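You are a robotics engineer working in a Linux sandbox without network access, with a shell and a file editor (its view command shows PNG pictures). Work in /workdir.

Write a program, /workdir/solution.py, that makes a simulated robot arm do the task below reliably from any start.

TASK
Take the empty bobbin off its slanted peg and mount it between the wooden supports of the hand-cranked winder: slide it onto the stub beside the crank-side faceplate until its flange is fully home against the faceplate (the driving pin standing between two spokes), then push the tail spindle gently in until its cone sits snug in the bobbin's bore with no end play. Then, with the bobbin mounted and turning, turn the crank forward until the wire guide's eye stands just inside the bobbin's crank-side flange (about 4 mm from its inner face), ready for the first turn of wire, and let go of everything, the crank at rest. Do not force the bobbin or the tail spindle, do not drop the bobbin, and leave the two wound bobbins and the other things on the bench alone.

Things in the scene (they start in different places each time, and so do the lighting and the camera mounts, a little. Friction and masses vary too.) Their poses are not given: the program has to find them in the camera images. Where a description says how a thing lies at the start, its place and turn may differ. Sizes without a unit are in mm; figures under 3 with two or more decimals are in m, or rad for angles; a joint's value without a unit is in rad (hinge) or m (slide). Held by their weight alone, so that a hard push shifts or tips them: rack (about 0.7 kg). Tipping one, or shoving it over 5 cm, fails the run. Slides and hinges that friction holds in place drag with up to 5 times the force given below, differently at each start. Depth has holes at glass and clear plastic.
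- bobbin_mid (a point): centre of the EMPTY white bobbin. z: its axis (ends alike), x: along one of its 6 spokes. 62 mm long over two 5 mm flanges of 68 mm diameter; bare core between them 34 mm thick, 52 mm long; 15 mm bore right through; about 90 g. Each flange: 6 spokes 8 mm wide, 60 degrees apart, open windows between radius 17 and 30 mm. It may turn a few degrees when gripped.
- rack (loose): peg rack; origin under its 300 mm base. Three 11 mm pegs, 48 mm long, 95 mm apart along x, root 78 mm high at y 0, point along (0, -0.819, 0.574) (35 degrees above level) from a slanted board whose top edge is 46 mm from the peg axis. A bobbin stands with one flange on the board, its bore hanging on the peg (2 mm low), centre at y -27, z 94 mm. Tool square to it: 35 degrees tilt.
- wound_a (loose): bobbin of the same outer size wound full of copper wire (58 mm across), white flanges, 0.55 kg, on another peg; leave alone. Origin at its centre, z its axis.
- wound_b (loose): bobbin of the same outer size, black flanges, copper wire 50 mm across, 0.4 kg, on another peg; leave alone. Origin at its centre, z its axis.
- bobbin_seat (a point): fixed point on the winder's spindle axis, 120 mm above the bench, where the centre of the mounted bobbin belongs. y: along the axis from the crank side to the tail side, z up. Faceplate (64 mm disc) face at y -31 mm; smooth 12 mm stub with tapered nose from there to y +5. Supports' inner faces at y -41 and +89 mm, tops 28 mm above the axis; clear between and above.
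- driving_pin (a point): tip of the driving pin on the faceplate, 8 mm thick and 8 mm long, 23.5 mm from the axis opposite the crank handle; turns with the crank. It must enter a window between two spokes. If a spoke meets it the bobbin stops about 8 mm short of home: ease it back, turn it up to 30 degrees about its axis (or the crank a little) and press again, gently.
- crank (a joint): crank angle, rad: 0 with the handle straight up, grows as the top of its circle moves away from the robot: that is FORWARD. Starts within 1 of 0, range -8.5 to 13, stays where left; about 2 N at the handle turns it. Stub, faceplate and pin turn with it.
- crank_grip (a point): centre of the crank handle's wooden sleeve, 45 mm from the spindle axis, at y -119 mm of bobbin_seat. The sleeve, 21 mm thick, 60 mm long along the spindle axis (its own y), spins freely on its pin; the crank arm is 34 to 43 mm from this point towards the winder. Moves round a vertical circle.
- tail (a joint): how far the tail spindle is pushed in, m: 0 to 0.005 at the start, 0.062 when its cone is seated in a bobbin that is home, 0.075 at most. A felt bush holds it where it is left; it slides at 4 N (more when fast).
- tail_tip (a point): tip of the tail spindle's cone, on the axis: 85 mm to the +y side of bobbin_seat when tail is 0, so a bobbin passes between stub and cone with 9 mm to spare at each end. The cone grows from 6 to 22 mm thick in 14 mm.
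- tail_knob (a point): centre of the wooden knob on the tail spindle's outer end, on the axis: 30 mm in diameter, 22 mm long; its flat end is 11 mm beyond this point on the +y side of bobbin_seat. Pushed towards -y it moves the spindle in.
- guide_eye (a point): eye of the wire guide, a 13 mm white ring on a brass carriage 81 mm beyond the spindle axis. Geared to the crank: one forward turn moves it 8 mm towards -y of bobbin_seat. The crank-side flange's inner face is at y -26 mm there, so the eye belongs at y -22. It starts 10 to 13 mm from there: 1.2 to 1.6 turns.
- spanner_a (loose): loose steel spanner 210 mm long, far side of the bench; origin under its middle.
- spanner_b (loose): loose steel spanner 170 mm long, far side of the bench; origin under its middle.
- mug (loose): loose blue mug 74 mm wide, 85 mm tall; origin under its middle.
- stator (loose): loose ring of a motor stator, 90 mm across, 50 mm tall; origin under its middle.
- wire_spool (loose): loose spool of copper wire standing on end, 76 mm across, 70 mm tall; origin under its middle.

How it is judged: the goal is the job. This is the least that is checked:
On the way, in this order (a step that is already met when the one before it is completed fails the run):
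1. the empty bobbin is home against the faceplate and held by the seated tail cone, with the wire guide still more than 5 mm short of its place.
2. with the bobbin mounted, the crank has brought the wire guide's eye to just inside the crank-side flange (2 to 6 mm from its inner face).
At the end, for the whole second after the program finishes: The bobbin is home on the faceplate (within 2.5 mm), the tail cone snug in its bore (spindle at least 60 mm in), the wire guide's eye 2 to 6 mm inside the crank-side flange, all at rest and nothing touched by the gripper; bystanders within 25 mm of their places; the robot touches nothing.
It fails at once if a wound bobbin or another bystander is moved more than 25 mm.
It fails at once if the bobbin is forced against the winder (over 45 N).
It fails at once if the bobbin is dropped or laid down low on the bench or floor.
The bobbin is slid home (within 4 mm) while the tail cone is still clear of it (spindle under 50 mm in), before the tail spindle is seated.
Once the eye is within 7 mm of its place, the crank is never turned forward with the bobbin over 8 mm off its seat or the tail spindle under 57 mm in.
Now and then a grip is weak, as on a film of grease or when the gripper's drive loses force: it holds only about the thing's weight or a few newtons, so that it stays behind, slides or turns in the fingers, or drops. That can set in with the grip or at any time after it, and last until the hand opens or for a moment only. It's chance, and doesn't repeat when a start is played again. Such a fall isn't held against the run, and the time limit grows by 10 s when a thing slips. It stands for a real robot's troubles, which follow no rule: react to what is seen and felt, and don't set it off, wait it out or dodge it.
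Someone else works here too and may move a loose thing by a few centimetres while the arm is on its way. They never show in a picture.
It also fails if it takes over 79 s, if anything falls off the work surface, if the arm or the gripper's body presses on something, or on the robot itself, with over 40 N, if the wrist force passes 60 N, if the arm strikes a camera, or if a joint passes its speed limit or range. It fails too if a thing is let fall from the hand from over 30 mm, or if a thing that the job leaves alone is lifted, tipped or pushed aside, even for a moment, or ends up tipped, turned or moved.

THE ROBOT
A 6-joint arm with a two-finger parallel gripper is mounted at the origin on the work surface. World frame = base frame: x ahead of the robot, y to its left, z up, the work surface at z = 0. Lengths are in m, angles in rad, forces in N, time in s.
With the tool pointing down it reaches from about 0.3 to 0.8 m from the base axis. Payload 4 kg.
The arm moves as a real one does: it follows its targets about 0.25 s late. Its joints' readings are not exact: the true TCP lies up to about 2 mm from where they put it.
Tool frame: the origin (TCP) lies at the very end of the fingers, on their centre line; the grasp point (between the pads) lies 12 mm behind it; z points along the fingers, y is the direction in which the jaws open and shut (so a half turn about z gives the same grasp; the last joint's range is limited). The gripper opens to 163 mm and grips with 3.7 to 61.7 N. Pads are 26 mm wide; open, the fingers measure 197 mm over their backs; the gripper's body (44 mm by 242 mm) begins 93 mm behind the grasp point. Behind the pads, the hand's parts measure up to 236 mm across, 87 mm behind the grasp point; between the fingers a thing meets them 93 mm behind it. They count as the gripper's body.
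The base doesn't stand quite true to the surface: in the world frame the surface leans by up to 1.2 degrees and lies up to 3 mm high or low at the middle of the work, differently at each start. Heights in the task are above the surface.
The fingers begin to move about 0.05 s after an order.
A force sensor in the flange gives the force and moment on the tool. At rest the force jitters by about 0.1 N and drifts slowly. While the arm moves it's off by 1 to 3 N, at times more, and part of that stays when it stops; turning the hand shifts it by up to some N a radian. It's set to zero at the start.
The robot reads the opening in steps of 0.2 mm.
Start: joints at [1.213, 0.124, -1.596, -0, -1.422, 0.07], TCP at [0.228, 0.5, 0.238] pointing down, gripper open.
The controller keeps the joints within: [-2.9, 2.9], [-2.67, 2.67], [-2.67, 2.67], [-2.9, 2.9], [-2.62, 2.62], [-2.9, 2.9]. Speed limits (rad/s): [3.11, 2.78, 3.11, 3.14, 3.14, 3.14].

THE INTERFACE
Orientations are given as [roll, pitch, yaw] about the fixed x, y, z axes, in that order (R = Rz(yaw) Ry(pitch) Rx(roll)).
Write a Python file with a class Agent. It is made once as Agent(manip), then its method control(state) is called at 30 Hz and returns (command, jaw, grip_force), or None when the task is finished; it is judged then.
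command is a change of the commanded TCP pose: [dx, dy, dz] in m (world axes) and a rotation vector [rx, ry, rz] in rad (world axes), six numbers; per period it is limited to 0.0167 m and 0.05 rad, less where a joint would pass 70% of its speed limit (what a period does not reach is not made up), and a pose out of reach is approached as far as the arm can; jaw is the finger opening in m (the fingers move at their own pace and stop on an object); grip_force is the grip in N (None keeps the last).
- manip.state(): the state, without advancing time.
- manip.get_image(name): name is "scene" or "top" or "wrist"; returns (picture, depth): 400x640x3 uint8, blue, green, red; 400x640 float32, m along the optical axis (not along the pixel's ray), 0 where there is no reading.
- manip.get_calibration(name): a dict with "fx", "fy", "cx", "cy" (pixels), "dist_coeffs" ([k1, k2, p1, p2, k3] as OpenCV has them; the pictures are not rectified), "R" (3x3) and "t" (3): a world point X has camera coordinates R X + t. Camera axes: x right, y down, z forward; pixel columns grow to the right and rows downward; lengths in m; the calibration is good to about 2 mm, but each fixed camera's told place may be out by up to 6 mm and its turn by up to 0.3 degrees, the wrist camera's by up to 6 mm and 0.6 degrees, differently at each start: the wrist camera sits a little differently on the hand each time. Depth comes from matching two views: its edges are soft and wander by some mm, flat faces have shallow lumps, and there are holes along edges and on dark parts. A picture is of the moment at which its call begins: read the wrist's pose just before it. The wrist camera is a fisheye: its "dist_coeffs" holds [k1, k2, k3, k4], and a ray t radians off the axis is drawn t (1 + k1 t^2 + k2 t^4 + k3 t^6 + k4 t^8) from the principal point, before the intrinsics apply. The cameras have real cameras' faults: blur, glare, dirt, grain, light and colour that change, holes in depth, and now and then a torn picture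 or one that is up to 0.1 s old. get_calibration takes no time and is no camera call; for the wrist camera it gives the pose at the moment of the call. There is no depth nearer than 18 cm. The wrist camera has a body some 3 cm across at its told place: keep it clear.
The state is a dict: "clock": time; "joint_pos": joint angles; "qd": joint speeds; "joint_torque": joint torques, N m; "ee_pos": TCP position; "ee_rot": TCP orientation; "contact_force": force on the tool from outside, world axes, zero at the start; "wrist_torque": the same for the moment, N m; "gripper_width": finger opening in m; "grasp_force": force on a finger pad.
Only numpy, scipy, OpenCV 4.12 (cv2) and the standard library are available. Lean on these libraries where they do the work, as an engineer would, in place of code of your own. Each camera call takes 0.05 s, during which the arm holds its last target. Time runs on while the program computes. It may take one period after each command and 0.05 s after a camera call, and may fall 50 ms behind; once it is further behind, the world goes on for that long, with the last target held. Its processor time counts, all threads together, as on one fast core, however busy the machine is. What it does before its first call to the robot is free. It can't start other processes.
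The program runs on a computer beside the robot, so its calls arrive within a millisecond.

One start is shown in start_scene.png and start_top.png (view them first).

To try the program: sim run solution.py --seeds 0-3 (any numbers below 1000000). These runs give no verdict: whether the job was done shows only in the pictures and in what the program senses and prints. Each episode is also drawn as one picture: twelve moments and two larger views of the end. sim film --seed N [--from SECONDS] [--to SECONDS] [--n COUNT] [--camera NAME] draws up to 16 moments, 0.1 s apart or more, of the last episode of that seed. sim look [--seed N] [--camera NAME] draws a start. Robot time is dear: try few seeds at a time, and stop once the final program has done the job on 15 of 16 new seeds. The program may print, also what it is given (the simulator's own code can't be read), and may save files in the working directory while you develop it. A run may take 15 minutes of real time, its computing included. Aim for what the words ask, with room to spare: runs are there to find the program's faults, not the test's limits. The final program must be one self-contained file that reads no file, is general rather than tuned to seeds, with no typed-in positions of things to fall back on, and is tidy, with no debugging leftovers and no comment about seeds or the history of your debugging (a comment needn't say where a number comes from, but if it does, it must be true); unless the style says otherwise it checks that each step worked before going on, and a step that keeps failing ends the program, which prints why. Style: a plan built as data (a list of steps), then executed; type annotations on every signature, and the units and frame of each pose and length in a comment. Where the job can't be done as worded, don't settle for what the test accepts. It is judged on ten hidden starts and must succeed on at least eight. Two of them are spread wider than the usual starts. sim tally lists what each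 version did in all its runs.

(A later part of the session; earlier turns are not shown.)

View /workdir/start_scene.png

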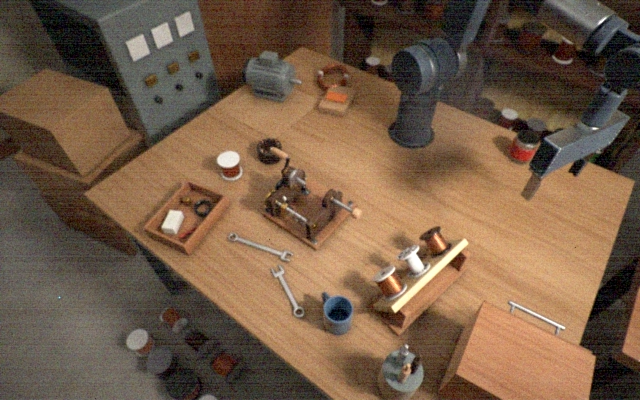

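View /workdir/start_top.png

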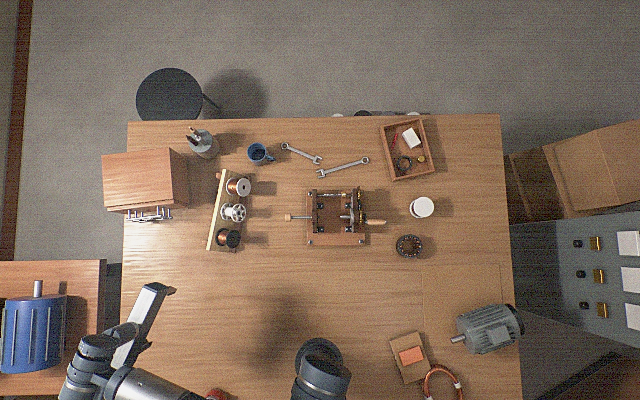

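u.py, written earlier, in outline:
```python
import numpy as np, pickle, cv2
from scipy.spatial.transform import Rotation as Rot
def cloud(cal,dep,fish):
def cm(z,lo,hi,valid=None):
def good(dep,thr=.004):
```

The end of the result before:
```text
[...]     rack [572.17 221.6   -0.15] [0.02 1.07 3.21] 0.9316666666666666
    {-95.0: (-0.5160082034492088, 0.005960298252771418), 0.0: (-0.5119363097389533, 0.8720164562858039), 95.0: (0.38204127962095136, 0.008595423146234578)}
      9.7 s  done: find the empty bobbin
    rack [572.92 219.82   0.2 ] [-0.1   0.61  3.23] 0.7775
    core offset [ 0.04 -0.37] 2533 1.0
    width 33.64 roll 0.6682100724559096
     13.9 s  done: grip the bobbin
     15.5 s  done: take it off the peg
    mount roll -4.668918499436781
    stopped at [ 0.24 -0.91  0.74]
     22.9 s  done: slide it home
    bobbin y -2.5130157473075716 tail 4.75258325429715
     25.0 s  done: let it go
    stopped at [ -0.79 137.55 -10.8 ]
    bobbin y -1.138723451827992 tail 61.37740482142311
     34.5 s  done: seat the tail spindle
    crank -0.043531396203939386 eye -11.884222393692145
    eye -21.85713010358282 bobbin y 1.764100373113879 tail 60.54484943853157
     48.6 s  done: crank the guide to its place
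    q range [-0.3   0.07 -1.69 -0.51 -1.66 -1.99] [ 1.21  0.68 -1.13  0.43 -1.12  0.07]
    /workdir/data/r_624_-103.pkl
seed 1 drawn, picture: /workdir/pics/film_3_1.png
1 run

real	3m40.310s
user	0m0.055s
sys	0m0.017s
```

View /workdir/pics/film_3_1.png

```bash
cd /workdir; cat > show.py <<'E'
from u import *
import sys
d=pickle.load(open(sys.argv[1],'rb'))
g=lambda im:(255*(im/255.)**.75).astype(np.uint8)
V=d['views']; idx=[int(a) for a in sys.argv[2:]] or range(len(V))
v=[]
for i in idx:
    im=g(V[i]['image']);cv2.putText(im,'%d %.1f'%(i,V[i]['t']),(5,20),0,.7,(0,255,255),2);v.append(im)
while len(v)%3: v.append(v[0]*0)
cv2.imwrite('m.png',np.vstack([np.hstack(v[i:i+3]) for i in range(0,len(v),3)]))
E
cat > lg.py <<'E'
from u import *
import sys
np.set_printoptions(precision=1)
d=pickle.load(open(sys.argv[1],'rb'));L=d['log'];R,p=d['winder']
for r in L[(L[:,0]>float(sys.argv[2]))&(L[:,0]<float(sys.argv[3]))][::int(sys.argv[4])]:
    print('%.2f'%r[0],(r[1:4]-p)@R,(r[4:7]-r[1:4])@R,'F',r[10:13]@R,r[13:15])
E
python3 show.py data/r_624_-103.pkl;python3 lg.py data/r_624_-103.pkl 12 15 3; echo; python3 lg.py data/r_624_-103.pkl 19 23 3;echo; python3 lg.py data/r_624_-103.pkl 26 33 3; echo;python3 lg.py data/r_624_-103.pkl 37 47 6
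```

View /workdir/m.png

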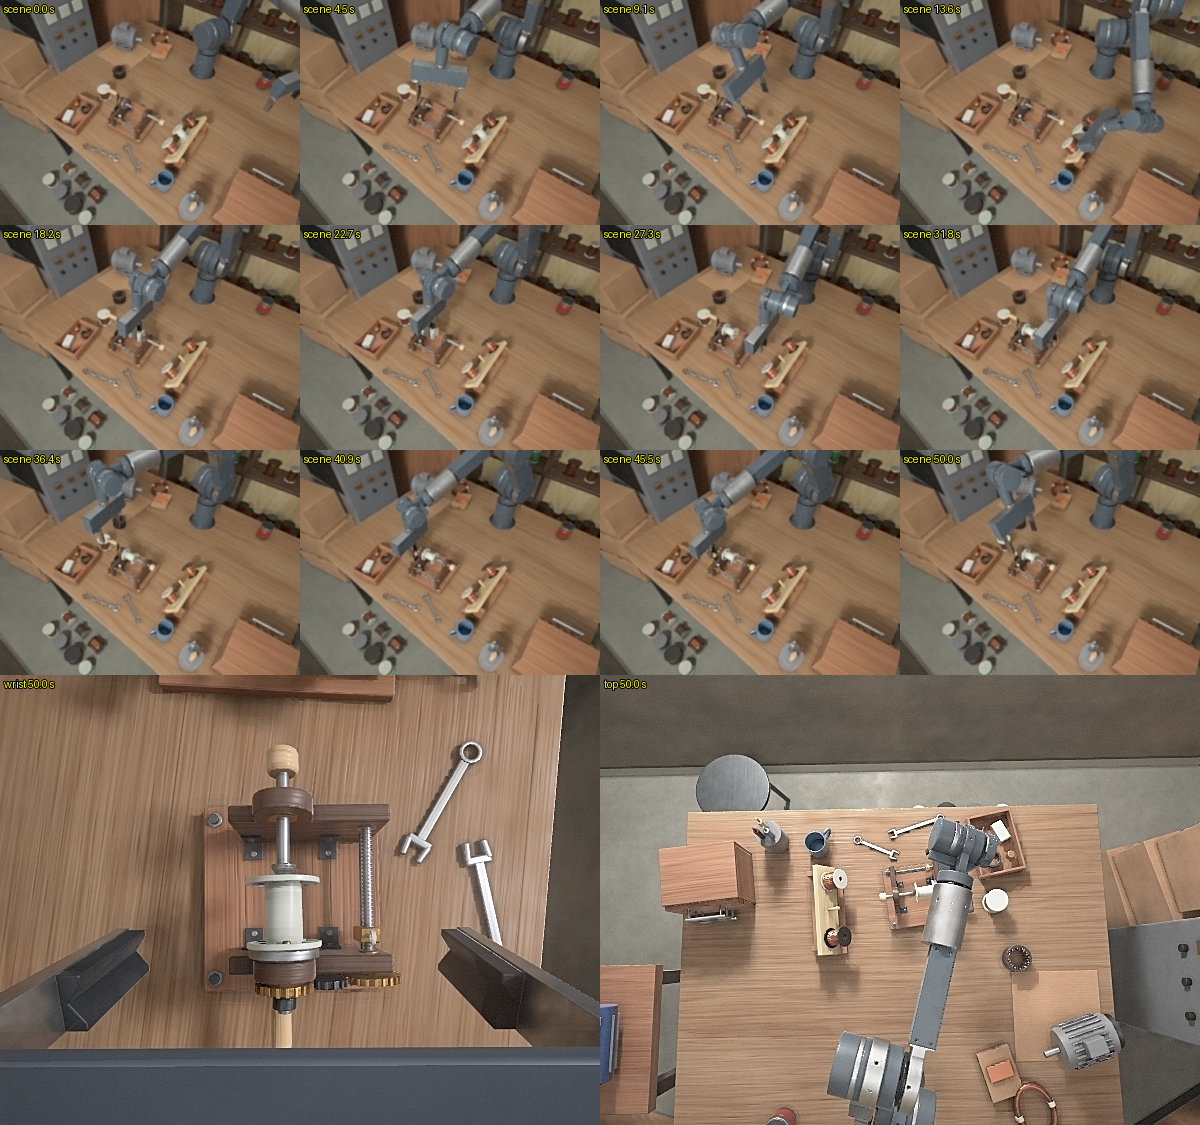

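```text
12.03 [ -7.8 347.3  39.3] [ -0.9  -7.4 -10.7] F [ 0.1 -0.5  0.2] [84.9  0. ]
12.13 [ -7.4 347.2  38.6] [ -2.  -14.7 -20.3] F [ 0.1 -0.2  0.6] [65.9  0. ]
12.23 [ -7.7 345.3  32.1] [ -2.5 -21.6 -26. ] F [0.1 1.4 1.3] [57.3  0. ]
12.33 [ -9.2 338.5  22.4] [ -1.8 -24.2 -29.1] F [0.5 0.8 0.9] [56.1  0. ]
12.43 [-10.  329.8  12.2] [ -1.8 -24.3 -31.1] F [-0.1  0.2  1. ] [55.9  0. ]
12.53 [-10.4 320.7   1.5] [ -2.1 -22.7 -30.7] F [-0.2  0.7  1.5] [55.9  0. ]
12.63 [-11.  311.9  -9.9] [ -1.9 -19.  -26.4] F [-0.   0.8  1.4] [55.9  0. ]
12.73 [-11.8 304.  -20.5] [ -1.3 -13.  -18.4] F [-0.   0.3  1.6] [55.9  0. ]
12.83 [-12.5 297.9 -28.7] [ -0.6  -6.9 -10.2] F [0.1 0.  0.6] [55.9  0. ]
12.93 [-12.8 294.4 -33.5] [-0.3 -3.4 -5.5] F [0.6 0.5 0.4] [55.9  0. ]
13.03 [-12.6 293.  -35.6] [-0.5 -2.  -3.3] F [0.  0.1 1. ] [55.9  0. ]
13.13 [-12.4 292.5 -36.6] [-0.7 -1.5 -2.3] F [0.  0.5 1. ] [55.9  0. ]
13.23 [-12.5 292.1 -37.2] [-0.6 -1.2 -1.8] F [0. 0. 0.] [55.9  0. ]
13.38 [-12.6 291.8 -37.6] [-0.5 -0.8 -1.3] F [ 0.5  0.3 -0. ] [51.7  0. ]
13.48 [-12.7 291.6 -37.8] [-0.4 -0.7 -1.2] F [ 0.4 -0.   0. ] [34.6  0. ]
13.58 [-12.7 291.6 -37.8] [-0.4 -0.7 -1.2] F [0.4 0.9 0.7] [34.1  8. ]
13.68 [-12.7 291.6 -37.8] [-0.4 -0.6 -1.2] F [0.5 0.7 0.8] [33.6 34.9]
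13.78 [-12.7 291.6 -37.8] [-0.4 -0.6 -1.2] F [0.3 0.6 0.8] [33.6 34.9]
13.88 [-12.7 291.6 -37.8] [-0.4 -0.8 -1. ] F [0.7 0.9 1.5] [33.6 34.9]
13.98 [-12.7 291.6 -37.8] [-0.6 -3.4  0.8] F [0.6 2.  2.4] [33.6 34.9]
14.08 [-12.7 291.5 -37.9] [-0.9 -8.4  4.5] F [0.  5.2 4.8] [33.6 34.9]
14.18 [-12.7 290.2 -37.4] [ -1.3 -14.    8.9] F [1.2 6.3 3.5] [33.6 34.9]
14.28 [-13.1 286.5 -35.1] [ -1.4 -18.1  12.1] F [0.5 6.1 3.1] [33.6 34.9]
14.38 [-13.5 281.  -31.2] [ -1.6 -20.7  14. ] F [0.4 5.5 2.3] [33.6 34.9]
14.48 [-14.  274.  -26.3] [ -1.6 -21.3  14.4] F [0.1 5.  1. ] [33.6 34.9]
14.58 [-14.6 266.1 -20.7] [ -1.4 -19.7  13.3] F [0.2 3.7 0.4] [33.6 34.9]
14.68 [-15.2 258.2 -15.1] [ -1.1 -16.2  10.8] F [ 0.4  1.5 -0.7] [33.6 34.9]
14.78 [-15.6 251.3 -10.2] [ -0.8 -10.9   7. ] F [ 0.5 -0.2 -1.7] [33.6 34.9]
14.88 [-15.9 246.2  -6.5] [-0.6 -5.8 10. ] F [ 0.3 -0.1 -1.4] [33.6 34.9]
14.98 [-15.8 243.5  -3.8] [-0.9 -3.  24.4] F [ 0.1 -0.3 -1.8] [33.6 34.9]

19.02 [  1.6  43.4 -15. ] [-0.3 -3.1 -0.9] F [ 0.1 -0.2 -0. ] [33.6 34.9]
19.12 [  1.4  42.9 -15.2] [-0.1 -4.6 -0.8] F [-0. -0.  0.] [33.6 34.9]
19.22 [  1.   41.8 -15.7] [ 0.3 -5.5 -0.3] F [-0.2  0.1  0.1] [33.6 34.9]
19.32 [  0.4  40.1 -16.4] [ 0.9 -5.8  0.4] F [ 0.4  0.3 -0. ] [33.6 34.9]
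19.42 [ -0.1  38.3 -17. ] [ 1.4 -5.9  1.1] F [ 0.2  0.5 -0.4] [33.6 34.9]
19.52 [  0.6  36.2 -16.5] [ 0.7 -5.9  0.6] F [-0.2  0.1 -0.2] [33.6 34.9]
19.62 [  1.5  34.1 -15.7] [-0.2 -5.7 -0.2] F [-0.2  0.5 -0.3] [33.6 34.9]
19.72 [  1.9  32.  -15.3] [-0.6 -5.7 -0.6] F [-0.8  0.6 -0.2] [33.6 34.9]
19.82 [  1.7  30.1 -15.3] [-0.4 -5.8 -0.7] F [-0.3  0.1 -0.3] [33.6 34.9]
19.92 [  1.6  28.1 -15.3] [-0.3 -5.8 -0.7] F [-0.1  0.4 -0.3] [33.6 34.9]
20.02 [  1.6  26.1 -15.2] [-0.3 -5.8 -0.7] F [-0.2  0.7 -0.3] [33.6 34.9]
20.12 [  1.6  24.1 -15.2] [-0.3 -5.8 -0.8] F [-0.5  0.8 -0.4] [33.6 34.9]
20.22 [  1.6  22.1 -15.1] [-0.3 -5.8 -0.8] F [-0.3  0.7 -0.2] [33.6 34.9]
20.32 [  1.6  20.1 -15.1] [-0.3 -5.8 -0.8] F [-0.2  0.7 -0.6] [33.6 34.9]
20.42 [  1.6  18.2 -15.1] [-0.3 -5.8 -0.8] F [ 0.3  0.8 -0.4] [33.6 34.9]
20.52 [  1.6  16.2 -15.1] [-0.3 -5.  -0.8] F [ 0.1  0.6 -0.4] [33.6 34.9]
20.62 [  1.6  14.2 -15.1] [-0.3 -3.9 -0.8] F [-0.2  0.1 -0.1] [33.6 34.9]
20.72 [  1.6  12.7 -15.1] [-0.3 -3.2 -0.8] F [-0.3  0.2  0.2] [33.6 34.9]
20.82 [  1.5  11.6 -15.1] [-0.2 -2.9 -0.8] F [-0.4  0.2 -0.1] [33.6 34.9]
20.92 [  1.5  10.7 -15.1] [-0.2 -2.7 -0.8] F [-0.5  0.4 -0.6] [33.6 34.9]
21.02 [  1.6   9.8 -15.1] [-0.2 -2.7 -0.8] F [-0.1  0.5 -0.2] [33.6 34.9]
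21.12 [  1.6   9.  -15.1] [-0.3 -2.7 -0.8] F [-0.1  0.4 -0.3] [33.6 34.9]
21.22 [  1.5   8.2 -15.1] [-0.2 -2.6 -0.8] F [ 0.2  0.3 -0.6] [33.6 34.9]
21.32 [  1.5   7.4 -15.1] [-0.2 -2.6 -0.8] F [-0.   0.6 -0.3] [33.6 34.9]
21.42 [  1.5   6.5 -15.1] [-0.2 -2.6 -0.8] F [-0.1  0.7 -0.1] [33.6 34.9]
21.52 [  1.5   5.7 -15.1] [-0.2 -2.6 -0.8] F [-0.3  0.8 -0.1] [33.6 34.9]
21.62 [  1.5   4.9 -15.1] [-0.2 -2.6 -0.8] F [ 0.   0.8 -0. ] [33.6 34.9]
21.72 [  1.5   4.1 -15.1] [-0.2 -2.6 -0.8] F [-0.2  0.7 -0. ] [33.6 34.9]
21.82 [  1.5   3.3 -15.1] [-0.2 -2.6 -0.8] F [ 0.2  0.8 -0.1] [33.6 34.9]
21.92 [  1.5   2.5 -15.1] [-0.2 -2.6 -0.8] F [-0.2  0.8  0. ] [33.6 34.9]
22.02 [  1.5   1.7 -15.1] [-0.2 -2.6 -0.8] F [-0.4  0.6 -0.6] [33.6 34.9]
22.12 [  1.5   0.9 -15.1] [-0.2 -2.6 -0.8] F [ 0.   0.6 -0.4] [33.6 34.9]
22.22 [  1.5   0.1 -15.1] [-0.2 -2.6 -0.8] F [-0.1  0.8 -0.2] [33.6 34.9]
22.32 [  1.5  -0.7 -15.1] [-0.2 -2.6 -0.8] F [ 0.1  0.4 -0. ] [33.6 34.9]
22.42 [  1.5  -0.8 -15.2] [-0.2 -3.2 -0.8] F [-0.1  4.1  0.7] [33.6 34.9]
22.52 [  1.5  -0.8 -15.2] [0. 0. 0.] F [-0.4  8.   1.5] [33.6 34.9]
22.62 [  1.5  -0.8 -15.2] [ 0. -0.  0.] F [-0.8 10.5  2.3] [33.6 34.9]
22.72 [  1.5  -0.8 -15.2] [ 0. -0. -0.] F [-0.7 10.3  1.7] [33.6 34.9]
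22.82 [  1.5  -0.8 -15.2] [-0. -0. -0.] F [-0.2 10.3  1.8] [33.6 34.9]
22.97 [  1.5  -0.9 -15.2] [0.  0.1 0. ] F [0.3 6.8 1.4] [34.6  0. ]

26.02 [  0.8 191.4  52. ] [ -0.8   3.1 -27.9] F [-0.   0.7  1.3] [45.9  0. ]
26.12 [  1.5 193.2  45.5] [ -1.5   1.3 -36.7] F [0.2 0.3 1.6] [45.9  0. ]
26.22 [  1.2 193.6  33.4] [ -1.2   0.9 -37.6] F [0.2 0.4 1.4] [45.9  0. ]
26.32 [  0.4 193.8  18.7] [ -0.4   0.6 -30.2] F [0.6 0.3 0.9] [45.9  0. ]
26.42 [ -0.3 194.1   5.3] [  0.3   0.4 -17.3] F [-0.3  0.2  0.7] [45.9  0. ]
26.52 [ -0.7 194.3  -3.9] [ 0.7  0.1 -8.1] F [-0.   0.5  0.3] [45.9  0. ]
26.62 [ -0.3 194.6  -7.9] [ 0.3 -0.1 -4.1] F [-0.1  0.4  0.6] [45.9  0. ]
26.72 [  0.4 194.8  -9. ] [-0.4 -0.3 -3. ] F [-0.1  0.4  1.4] [45.9  0. ]
26.82 [  0.7 194.9  -9.5] [-0.7 -0.4 -2.5] F [-0.3  0.2  1.4] [45.9  0. ]
26.92 [  0.6 194.9 -10.1] [-0.6 -0.4 -1.9] F [ 0.1  0.1 -0.2] [45.2  0. ]
27.02 [ -0.  194.9 -10.7] [-0.2 -0.4 -1.3] F [-6.2  0.9  2.1] [31.3  8.8]
27.12 [ -1.1 194.9 -10.9] [-0.1 -0.4 -1.1] F [-7.9  1.  11. ] [29.7  8. ]
27.22 [ -1.1 194.9 -10.8] [-0.8 -0.4 -1.1] F [-7.6  0.6 12.4] [29. 50.]
27.32 [ -1.1 194.9 -10.9] [-1.4 -0.4 -1.1] F [-6.4  1.2 17.2] [29. 50.]
27.42 [ -1.1 194.9 -10.9] [-1.7 -1.1 -1.1] F [0. 0. 0.] [29. 50.]
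27.52 [ -1.2 194.9 -10.9] [-1.6 -3.1 -1.1] F [ 3.  -0.3 -2.3] [29. 50.]
27.62 [ -1.2 194.9 -10.9] [-1.3 -5.1 -1.4] F [ 5.2 -0.  -4. ] [29. 50.]
27.72 [ -1.2 194.9 -10.9] [-0.7 -7.1 -1.7] F [ 6.   0.1 -4.2] [29. 50.]
27.82 [ -1.2 194.8 -10.9] [-0.3 -9.  -2. ] F [ 5.4  5.9 -3.5] [29. 50.]
27.92 [ -1.1 194.  -10.9] [  0.1 -10.2  -2.2] F [ 4.4 11.1 -3.4] [29. 50.]
28.02 [ -1.1 192.3 -10.9] [  0.3 -10.5  -2.4] F [ 3.3 11.  -2.9] [29. 50.]
28.12 [ -1.1 190.3 -10.9] [  0.5 -10.5  -2.5] F [ 2.4 11.  -2.3] [29. 50.]
28.22 [ -1.1 188.3 -11. ] [  0.4 -10.5  -2.4] F [ 0.5 11.4  2.3] [29. 50.]
28.32 [ -1.  186.3 -11. ] [  0.4 -10.5  -1.8] F [-1.  10.9  7.2] [29. 50.]
28.42 [ -1.  184.3 -11. ] [  0.4 -10.5  -1.1] F [-2.  10.6  8.2] [29. 50.]
28.52 [ -1.  182.3 -11. ] [  0.2 -10.5  -0.4] F [-3.3 10.9  6.9] [29. 50.]
28.62 [ -1.  180.3 -10.9] [  0.1 -10.5   0. ] F [-2.1 11.   4. ] [29. 50.]
28.72 [ -1.  178.4 -10.9] [  0.1 -10.6   0.1] F [-0.8 11.3  1.8] [29. 50.]
28.82 [ -1.  176.4 -10.9] [  0.1 -10.6   0.1] F [ 1.  11.   0.2] [29. 50.]
28.92 [ -1.  174.4 -10.9] [  0.1 -10.6   0. ] F [ 1.6 11.2 -1.5] [29. 50.]
29.02 [ -1.  172.4 -10.8] [  0.1 -10.6  -0.1] F [ 2.5 11.3 -2.4] [29. 50.]
29.12 [ -1.  170.4 -10.8] [  0.3 -10.6  -0.2] F [ 3.1 11.4 -3.4] [29. 50.]
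29.22 [ -1.  168.5 -10.8] [  0.5 -10.7  -0.6] F [ 2.9 11.4 -4.8] [29. 50.]
29.32 [ -1.  166.5 -10.8] [  0.6 -10.7  -1.2] F [ 2.8 11.2 -6.5] [29. 50.]
29.42 [ -1.  164.5 -10.8] [  0.7 -10.7  -1.6] F [ 1.6 11.1 -4.3] [29. 50.]
29.52 [ -0.9 162.5 -10.9] [  0.6 -10.7  -1.6] F [-0.1 11.3 -0.6] [29. 50.]
29.62 [ -0.9 160.5 -10.9] [  0.6 -10.7  -1.6] F [-1.5 11.   2.3] [29. 50.]
29.72 [ -0.9 158.5 -10.9] [  0.5 -10.7  -1.3] F [-2.7 11.1  3.9] [29. 50.]
29.82 [ -0.9 156.5 -10.9] [ 0.3 -9.5 -1. ] F [-3.2 11.1  4.1] [29. 50.]
29.92 [ -0.9 154.7 -10.9] [ 0.2 -8.5 -0.8] F [-2.2 11.   3.3] [29. 50.]
30.02 [ -0.9 153.3 -10.9] [ 0.2 -7.9 -0.7] F [-0.5 11.1  1.9] [29. 50.]
30.12 [ -0.9 152.3 -10.8] [ 0.2 -7.7 -0.7] F [ 0.2 11.   1.2] [29. 50.]
30.22 [ -0.9 151.4 -10.8] [ 0.2 -7.6 -0.7] F [ 1.5 11.4 -0.4] [29. 50.]
30.32 [ -0.9 150.5 -10.8] [ 0.3 -7.5 -0.7] F [ 2.4 11.5 -1.6] [29. 50.]
30.42 [ -0.9 149.7 -10.8] [ 0.5 -7.5 -0.9] F [ 3.5 11.5 -2.8] [29. 50.]
30.52 [ -0.9 148.9 -10.8] [ 0.7 -7.5 -1.2] F [ 4.  11.6 -4.3] [29. 50.]
30.62 [ -0.8 148.1 -10.8] [ 0.8 -7.5 -1.3] F [ 1.3 11.3 -1.7] [29. 50.]
30.72 [ -0.8 147.3 -10.8] [ 0.8 -7.5 -1.3] F [-1.1 11.5  0.9] [29. 50.]
30.82 [ -0.8 146.5 -10.9] [ 0.7 -7.5 -1.2] F [-2.5 11.3  2.4] [29. 50.]
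30.92 [ -0.8 145.7 -10.9] [ 0.6 -7.5 -1. ] F [-2.9 10.9  3.2] [29. 50.]
31.02 [ -0.8 144.9 -10.9] [ 0.4 -7.5 -0.8] F [-2.7 10.8  2.9] [29. 50.]
31.12 [ -0.8 144.1 -10.8] [ 0.3 -7.5 -0.8] F [-1.7 11.1  1.8] [29. 50.]
31.22 [ -0.8 143.3 -10.8] [ 0.4 -7.5 -0.8] F [-0.4 11.3  1.2] [29. 50.]
31.32 [ -0.9 142.6 -10.8] [ 0.4 -7.6 -0.8] F [ 0.8 10.9  0.2] [29. 50.]
31.42 [ -0.9 141.8 -10.8] [ 0.4 -7.6 -0.8] F [ 2.  10.8 -0.9] [29. 50.]
31.52 [ -0.9 141.  -10.8] [ 0.5 -7.6 -0.9] F [ 2.8 10.9 -2.4] [29. 50.]
31.62 [ -0.9 140.2 -10.8] [ 0.8 -7.6 -1.1] F [ 3.4 11.1 -3.9] [29. 50.]
31.72 [ -0.8 139.4 -10.8] [ 0.8 -7.6 -1.3] F [ 1.6 11.3 -2.3] [29. 50.]
31.82 [ -0.8 138.6 -10.8] [ 0.8 -7.6 -1.2] F [-1.9 11.2  1.1] [29. 50.]
31.92 [ -0.8 137.8 -10.8] [-0.   0.3  0. ] F [-3.  11.3  2.5] [29. 50.]
32.02 [ -0.8 137.5 -10.8] [0.  0.5 0. ] F [-2.7 10.7  2.6] [29. 50.]
32.12 [ -0.8 137.5 -10.8] [ 0.   0.5 -0. ] F [-2.1  7.1  1.9] [29. 50.]
32.22 [ -0.8 137.6 -10.8] [ 0.   0.5 -0. ] F [-1.9  1.6  0.6] [29. 50.]
32.32 [ -0.9 137.7 -11.1] [0.1 0.4 0.2] F [  0.9  -1.1 -10.3] [33.2  0. ]
32.42 [ -0.9 137.9 -11. ] [0.1 0.1 0.9] F [  4.8  -0.7 -18.4] [44.1  0. ]
32.52 [ -0.8 138.  -11. ] [ 0.2 -1.  10.4] F [  4.8  -0.8 -18.3] [45.7  0. ]
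32.62 [ -1.  138.  -10.8] [ 0.5 -2.7 27.1] F [  4.7  -0.9 -18.5] [45.9  0. ]
32.72 [ -3.3 138.1  -6.4] [ 3.  -4.7 42.7] F [  4.9  -1.5 -19.5] [45.9  0. ]
32.82 [ -2.3 138.1   7.1] [ 2.1 -6.6 47.7] F [  4.8  -1.1 -19.5] [45.9  0. ]
32.92 [  0.  136.8  26. ] [-0.1 -6.5 41.2] F [  5.3  -0.9 -18.4] [45.9  0. ]

37.02 [  -2.6 -115.2   37.9] [ 0.6 -0.8 -7. ] F [-0.8  0.8 -0.9] [45.  0.]
37.22 [  -1.5 -115.7   33.7] [-0.4 -0.3 -2.7] F [-0.5  0.9 -1. ] [45.  0.]
37.42 [  -1.5 -115.7   32.8] [-0.5 -0.3 -1.8] F [ 0.3  0.1 -0.1] [40.8  0. ]
37.62 [  -1.6 -115.6   32.3] [-0.4 -0.4 -1.3] F [0.2 0.1 2.2] [20.9  8. ]
37.82 [  -1.6 -115.6   32.3] [-0.4 -0.4 -1.3] F [0.2 0.2 3. ] [20.4 35. ]
38.02 [  -1.6 -115.6   32.2] [ 0.6 -0.4 -1.2] F [0.2 0.3 5.3] [20.4 35. ]
38.22 [  -1.6 -115.7   31.7] [ 5.1 -0.3 -0.9] F [ 0.   1.3 14. ] [20.4 35. ]
38.42 [   0.7 -115.9   31.7] [10.8 -0.1 -2.2] F [-1.6 17.3 19.7] [20.4 35. ]
38.62 [   8.5 -115.8   30.9] [13.4 -0.2 -5.6] F [ 1.3 18.4 18.6] [20.4 35. ]
38.82 [  18.9 -115.8   27.7] [12.3 -0.2 -9.3] F [ 5.2 17.8 17.2] [20.4 35. ]
39.02 [  28.5 -115.7   21.7] [ 10.1  -0.3 -12.4] F [ 9.3 15.8 15.3] [20.4 35. ]
39.22 [  36.6 -115.7   13. ] [  6.6  -0.3 -14.5] F [12.2 15.2 11.8] [20.4 35. ]
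39.42 [  42.2 -115.6    2.2] [  2.8  -0.4 -15.2] F [14.1 14.1  7.2] [20.4 35. ]
39.62 [  44.8 -115.7   -8.9] [ -1.1  -0.3 -15.7] F [12.2 14.1  2.8] [20.4 35. ]
39.82 [  44.5 -115.6  -20.1] [ -5.   -0.4 -15.4] F [ 6.2 11.6  0.5] [20.4 35. ]
40.02 [  41.1 -115.5  -31.6] [ -8.4  -0.5 -13.3] F [ 2.  -1.   0.4] [20.4 35. ]
40.22 [  33.5 -115.6  -43.3] [-9.9 -0.4 -9. ] F [-2.2 -0.6  3.2] [20.4 35. ]
40.42 [  26.9 -115.7  -49. ] [-13.9  -0.3  -8.1] F [1.1 0.6 1.8] [20.4 35. ]
40.62 [  16.7 -115.7  -54.5] [-15.2  -0.3  -4.4] F [ 2.3 -0.9 -0.8] [20.4 35. ]
40.82 [   5.5 -115.8  -57.3] [-15.6  -0.2  -0.6] F [ 2.4 -1.1 -1.7] [20.4 35. ]
41.02 [  -6.1 -115.9  -57.1] [-15.   -0.1   3.3] F [ 1.7 -2.7 -2.1] [20.4 35. ]
41.22 [ -17.2 -115.9  -53.9] [-13.4  -0.1   6.9] F [ 1.6 -4.2 -3.3] [20.4 35. ]
41.42 [ -26.8 -116.   -48.2] [-11.3  -0.   10.2] F [-0.6 -4.3 -3.8] [20.4 35. ]
41.62 [ -34.8 -116.   -40.2] [-8.1 -0.  12.8] F [-2.3 -5.6 -4.9] [20.4 35. ]
41.82 [ -40.8 -116.   -30.2] [-4.2 -0.  14.3] F [-3.4 -5.7 -4. ] [20.4 35. ]
42.02 [ -44.  -116.   -19.5] [ 0.  -0.  15.2] F [-2.4 -6.2 -2.9] [20.4 35. ]
42.22 [ -44.6 -115.9   -9.2] [ 4.6 -0.1 15.8] F [ 2.1 -8.6 -2.4] [20.4 35. ]
42.42 [ -42.5 -116.     1.8] [ 9.2  0.  14.4] F [ 5.7  5.9 -4.2] [20.4 35. ]
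42.62 [ -36.4 -116.    13.8] [12. -0. 10.] F [ 5.7  7.6 -6.4] [20.4 35. ]
42.82 [ -29.1 -115.9   21.7] [15.2 -0.1  7.1] F [ 3.1  5.9 -6.7] [20.4 35. ]
43.02 [ -20.  -115.8   27.7] [17.5 -0.2  3.3] F [-0.8  7.2 -3.5] [20.4 35. ]
43.22 [  -9.  -115.8   31.4] [18.1 -0.2 -1.3] F [-2.6  9.6  0.5] [20.4 35. ]
43.42 [   2.9 -115.7   32.2] [17.3 -0.3 -6. ] F [-2.1 10.7  3.6] [20.4 35. ]
43.62 [  14.7 -115.7   29.9] [ 15.1  -0.3 -10.2] F [-0.8 11.4  4.7] [20.4 35. ]
43.82 [  25.2 -115.6   24.7] [ 12.3  -0.4 -13.8] F [ 1.9 10.9  6. ] [20.4 35. ]
44.02 [  33.5 -115.6   17.4] [  9.2  -0.4 -17. ] F [ 4.6 10.4  6.7] [20.4 35. ]
44.22 [  40.2 -115.6    7.6] [  4.7  -0.4 -18.7] F [7.3 9.8 5.7] [20.4 35. ]
44.42 [  44.1 -115.6   -3.2] [  0.1  -0.4 -19.5] F [ 8.4 10.2  3.6] [20.4 35. ]
44.62 [  45.2 -115.6  -13.4] [ -4.8  -0.4 -20.3] F [ 5.  11.7  1.4] [20.4 35. ]
44.82 [  43.7 -115.5  -24.7] [ -9.7  -0.5 -18.8] F [ 4.5 -2.1  0.3] [20.4 35. ]
45.02 [  37.  -115.5  -38.7] [-11.8  -0.5 -12.6] F [ 4.  -6.1 -1.1] [20.4 35. ]
45.22 [  28.4 -115.6  -47.8] [-13.5  -0.4  -8.7] F [ 1.8 -5.6  0.3] [20.4 35. ]
45.42 [  18.8 -115.6  -53.7] [-14.6  -0.4  -5.2] F [ 2.4 -6.6 -0.4] [20.4 35. ]
45.62 [   8.3 -115.7  -56.9] [-11.4  -0.3  -2. ] F [ 2.  -7.  -0.5] [20.4 35. ]
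45.82 [   0.  -115.8  -57.6] [-6.5 -0.2 -0.9] F [ 2.  -7.  -0.4] [20.4 35. ]
46.02 [  -4.5 -115.8  -57.4] [-2.  -0.2 -1.2] F [ 1.6 -6.7 -0.2] [20.4 35. ]
46.22 [  -5.6 -115.8  -57.3] [-0.9 -0.2 -1.3] F [ 1.8 -6.2  0.5] [20.4 35. ]
46.42 [  -6.7 -115.3  -58.2] [ 0.2 -0.7  0.3] F [ 0.3 -0.3 -0.1] [42.7  0. ]
46.62 [  -6.5 -115.4  -57.2] [ 0.  -0.6 24.4] F [ 0.1 -0.5 -0.4] [45.  0.]
46.82 [  -8.9 -114.5  -41.4] [ 2.4 -1.5 54.2] F [-0.1 -0.7 -1.6] [45.  0.]
```

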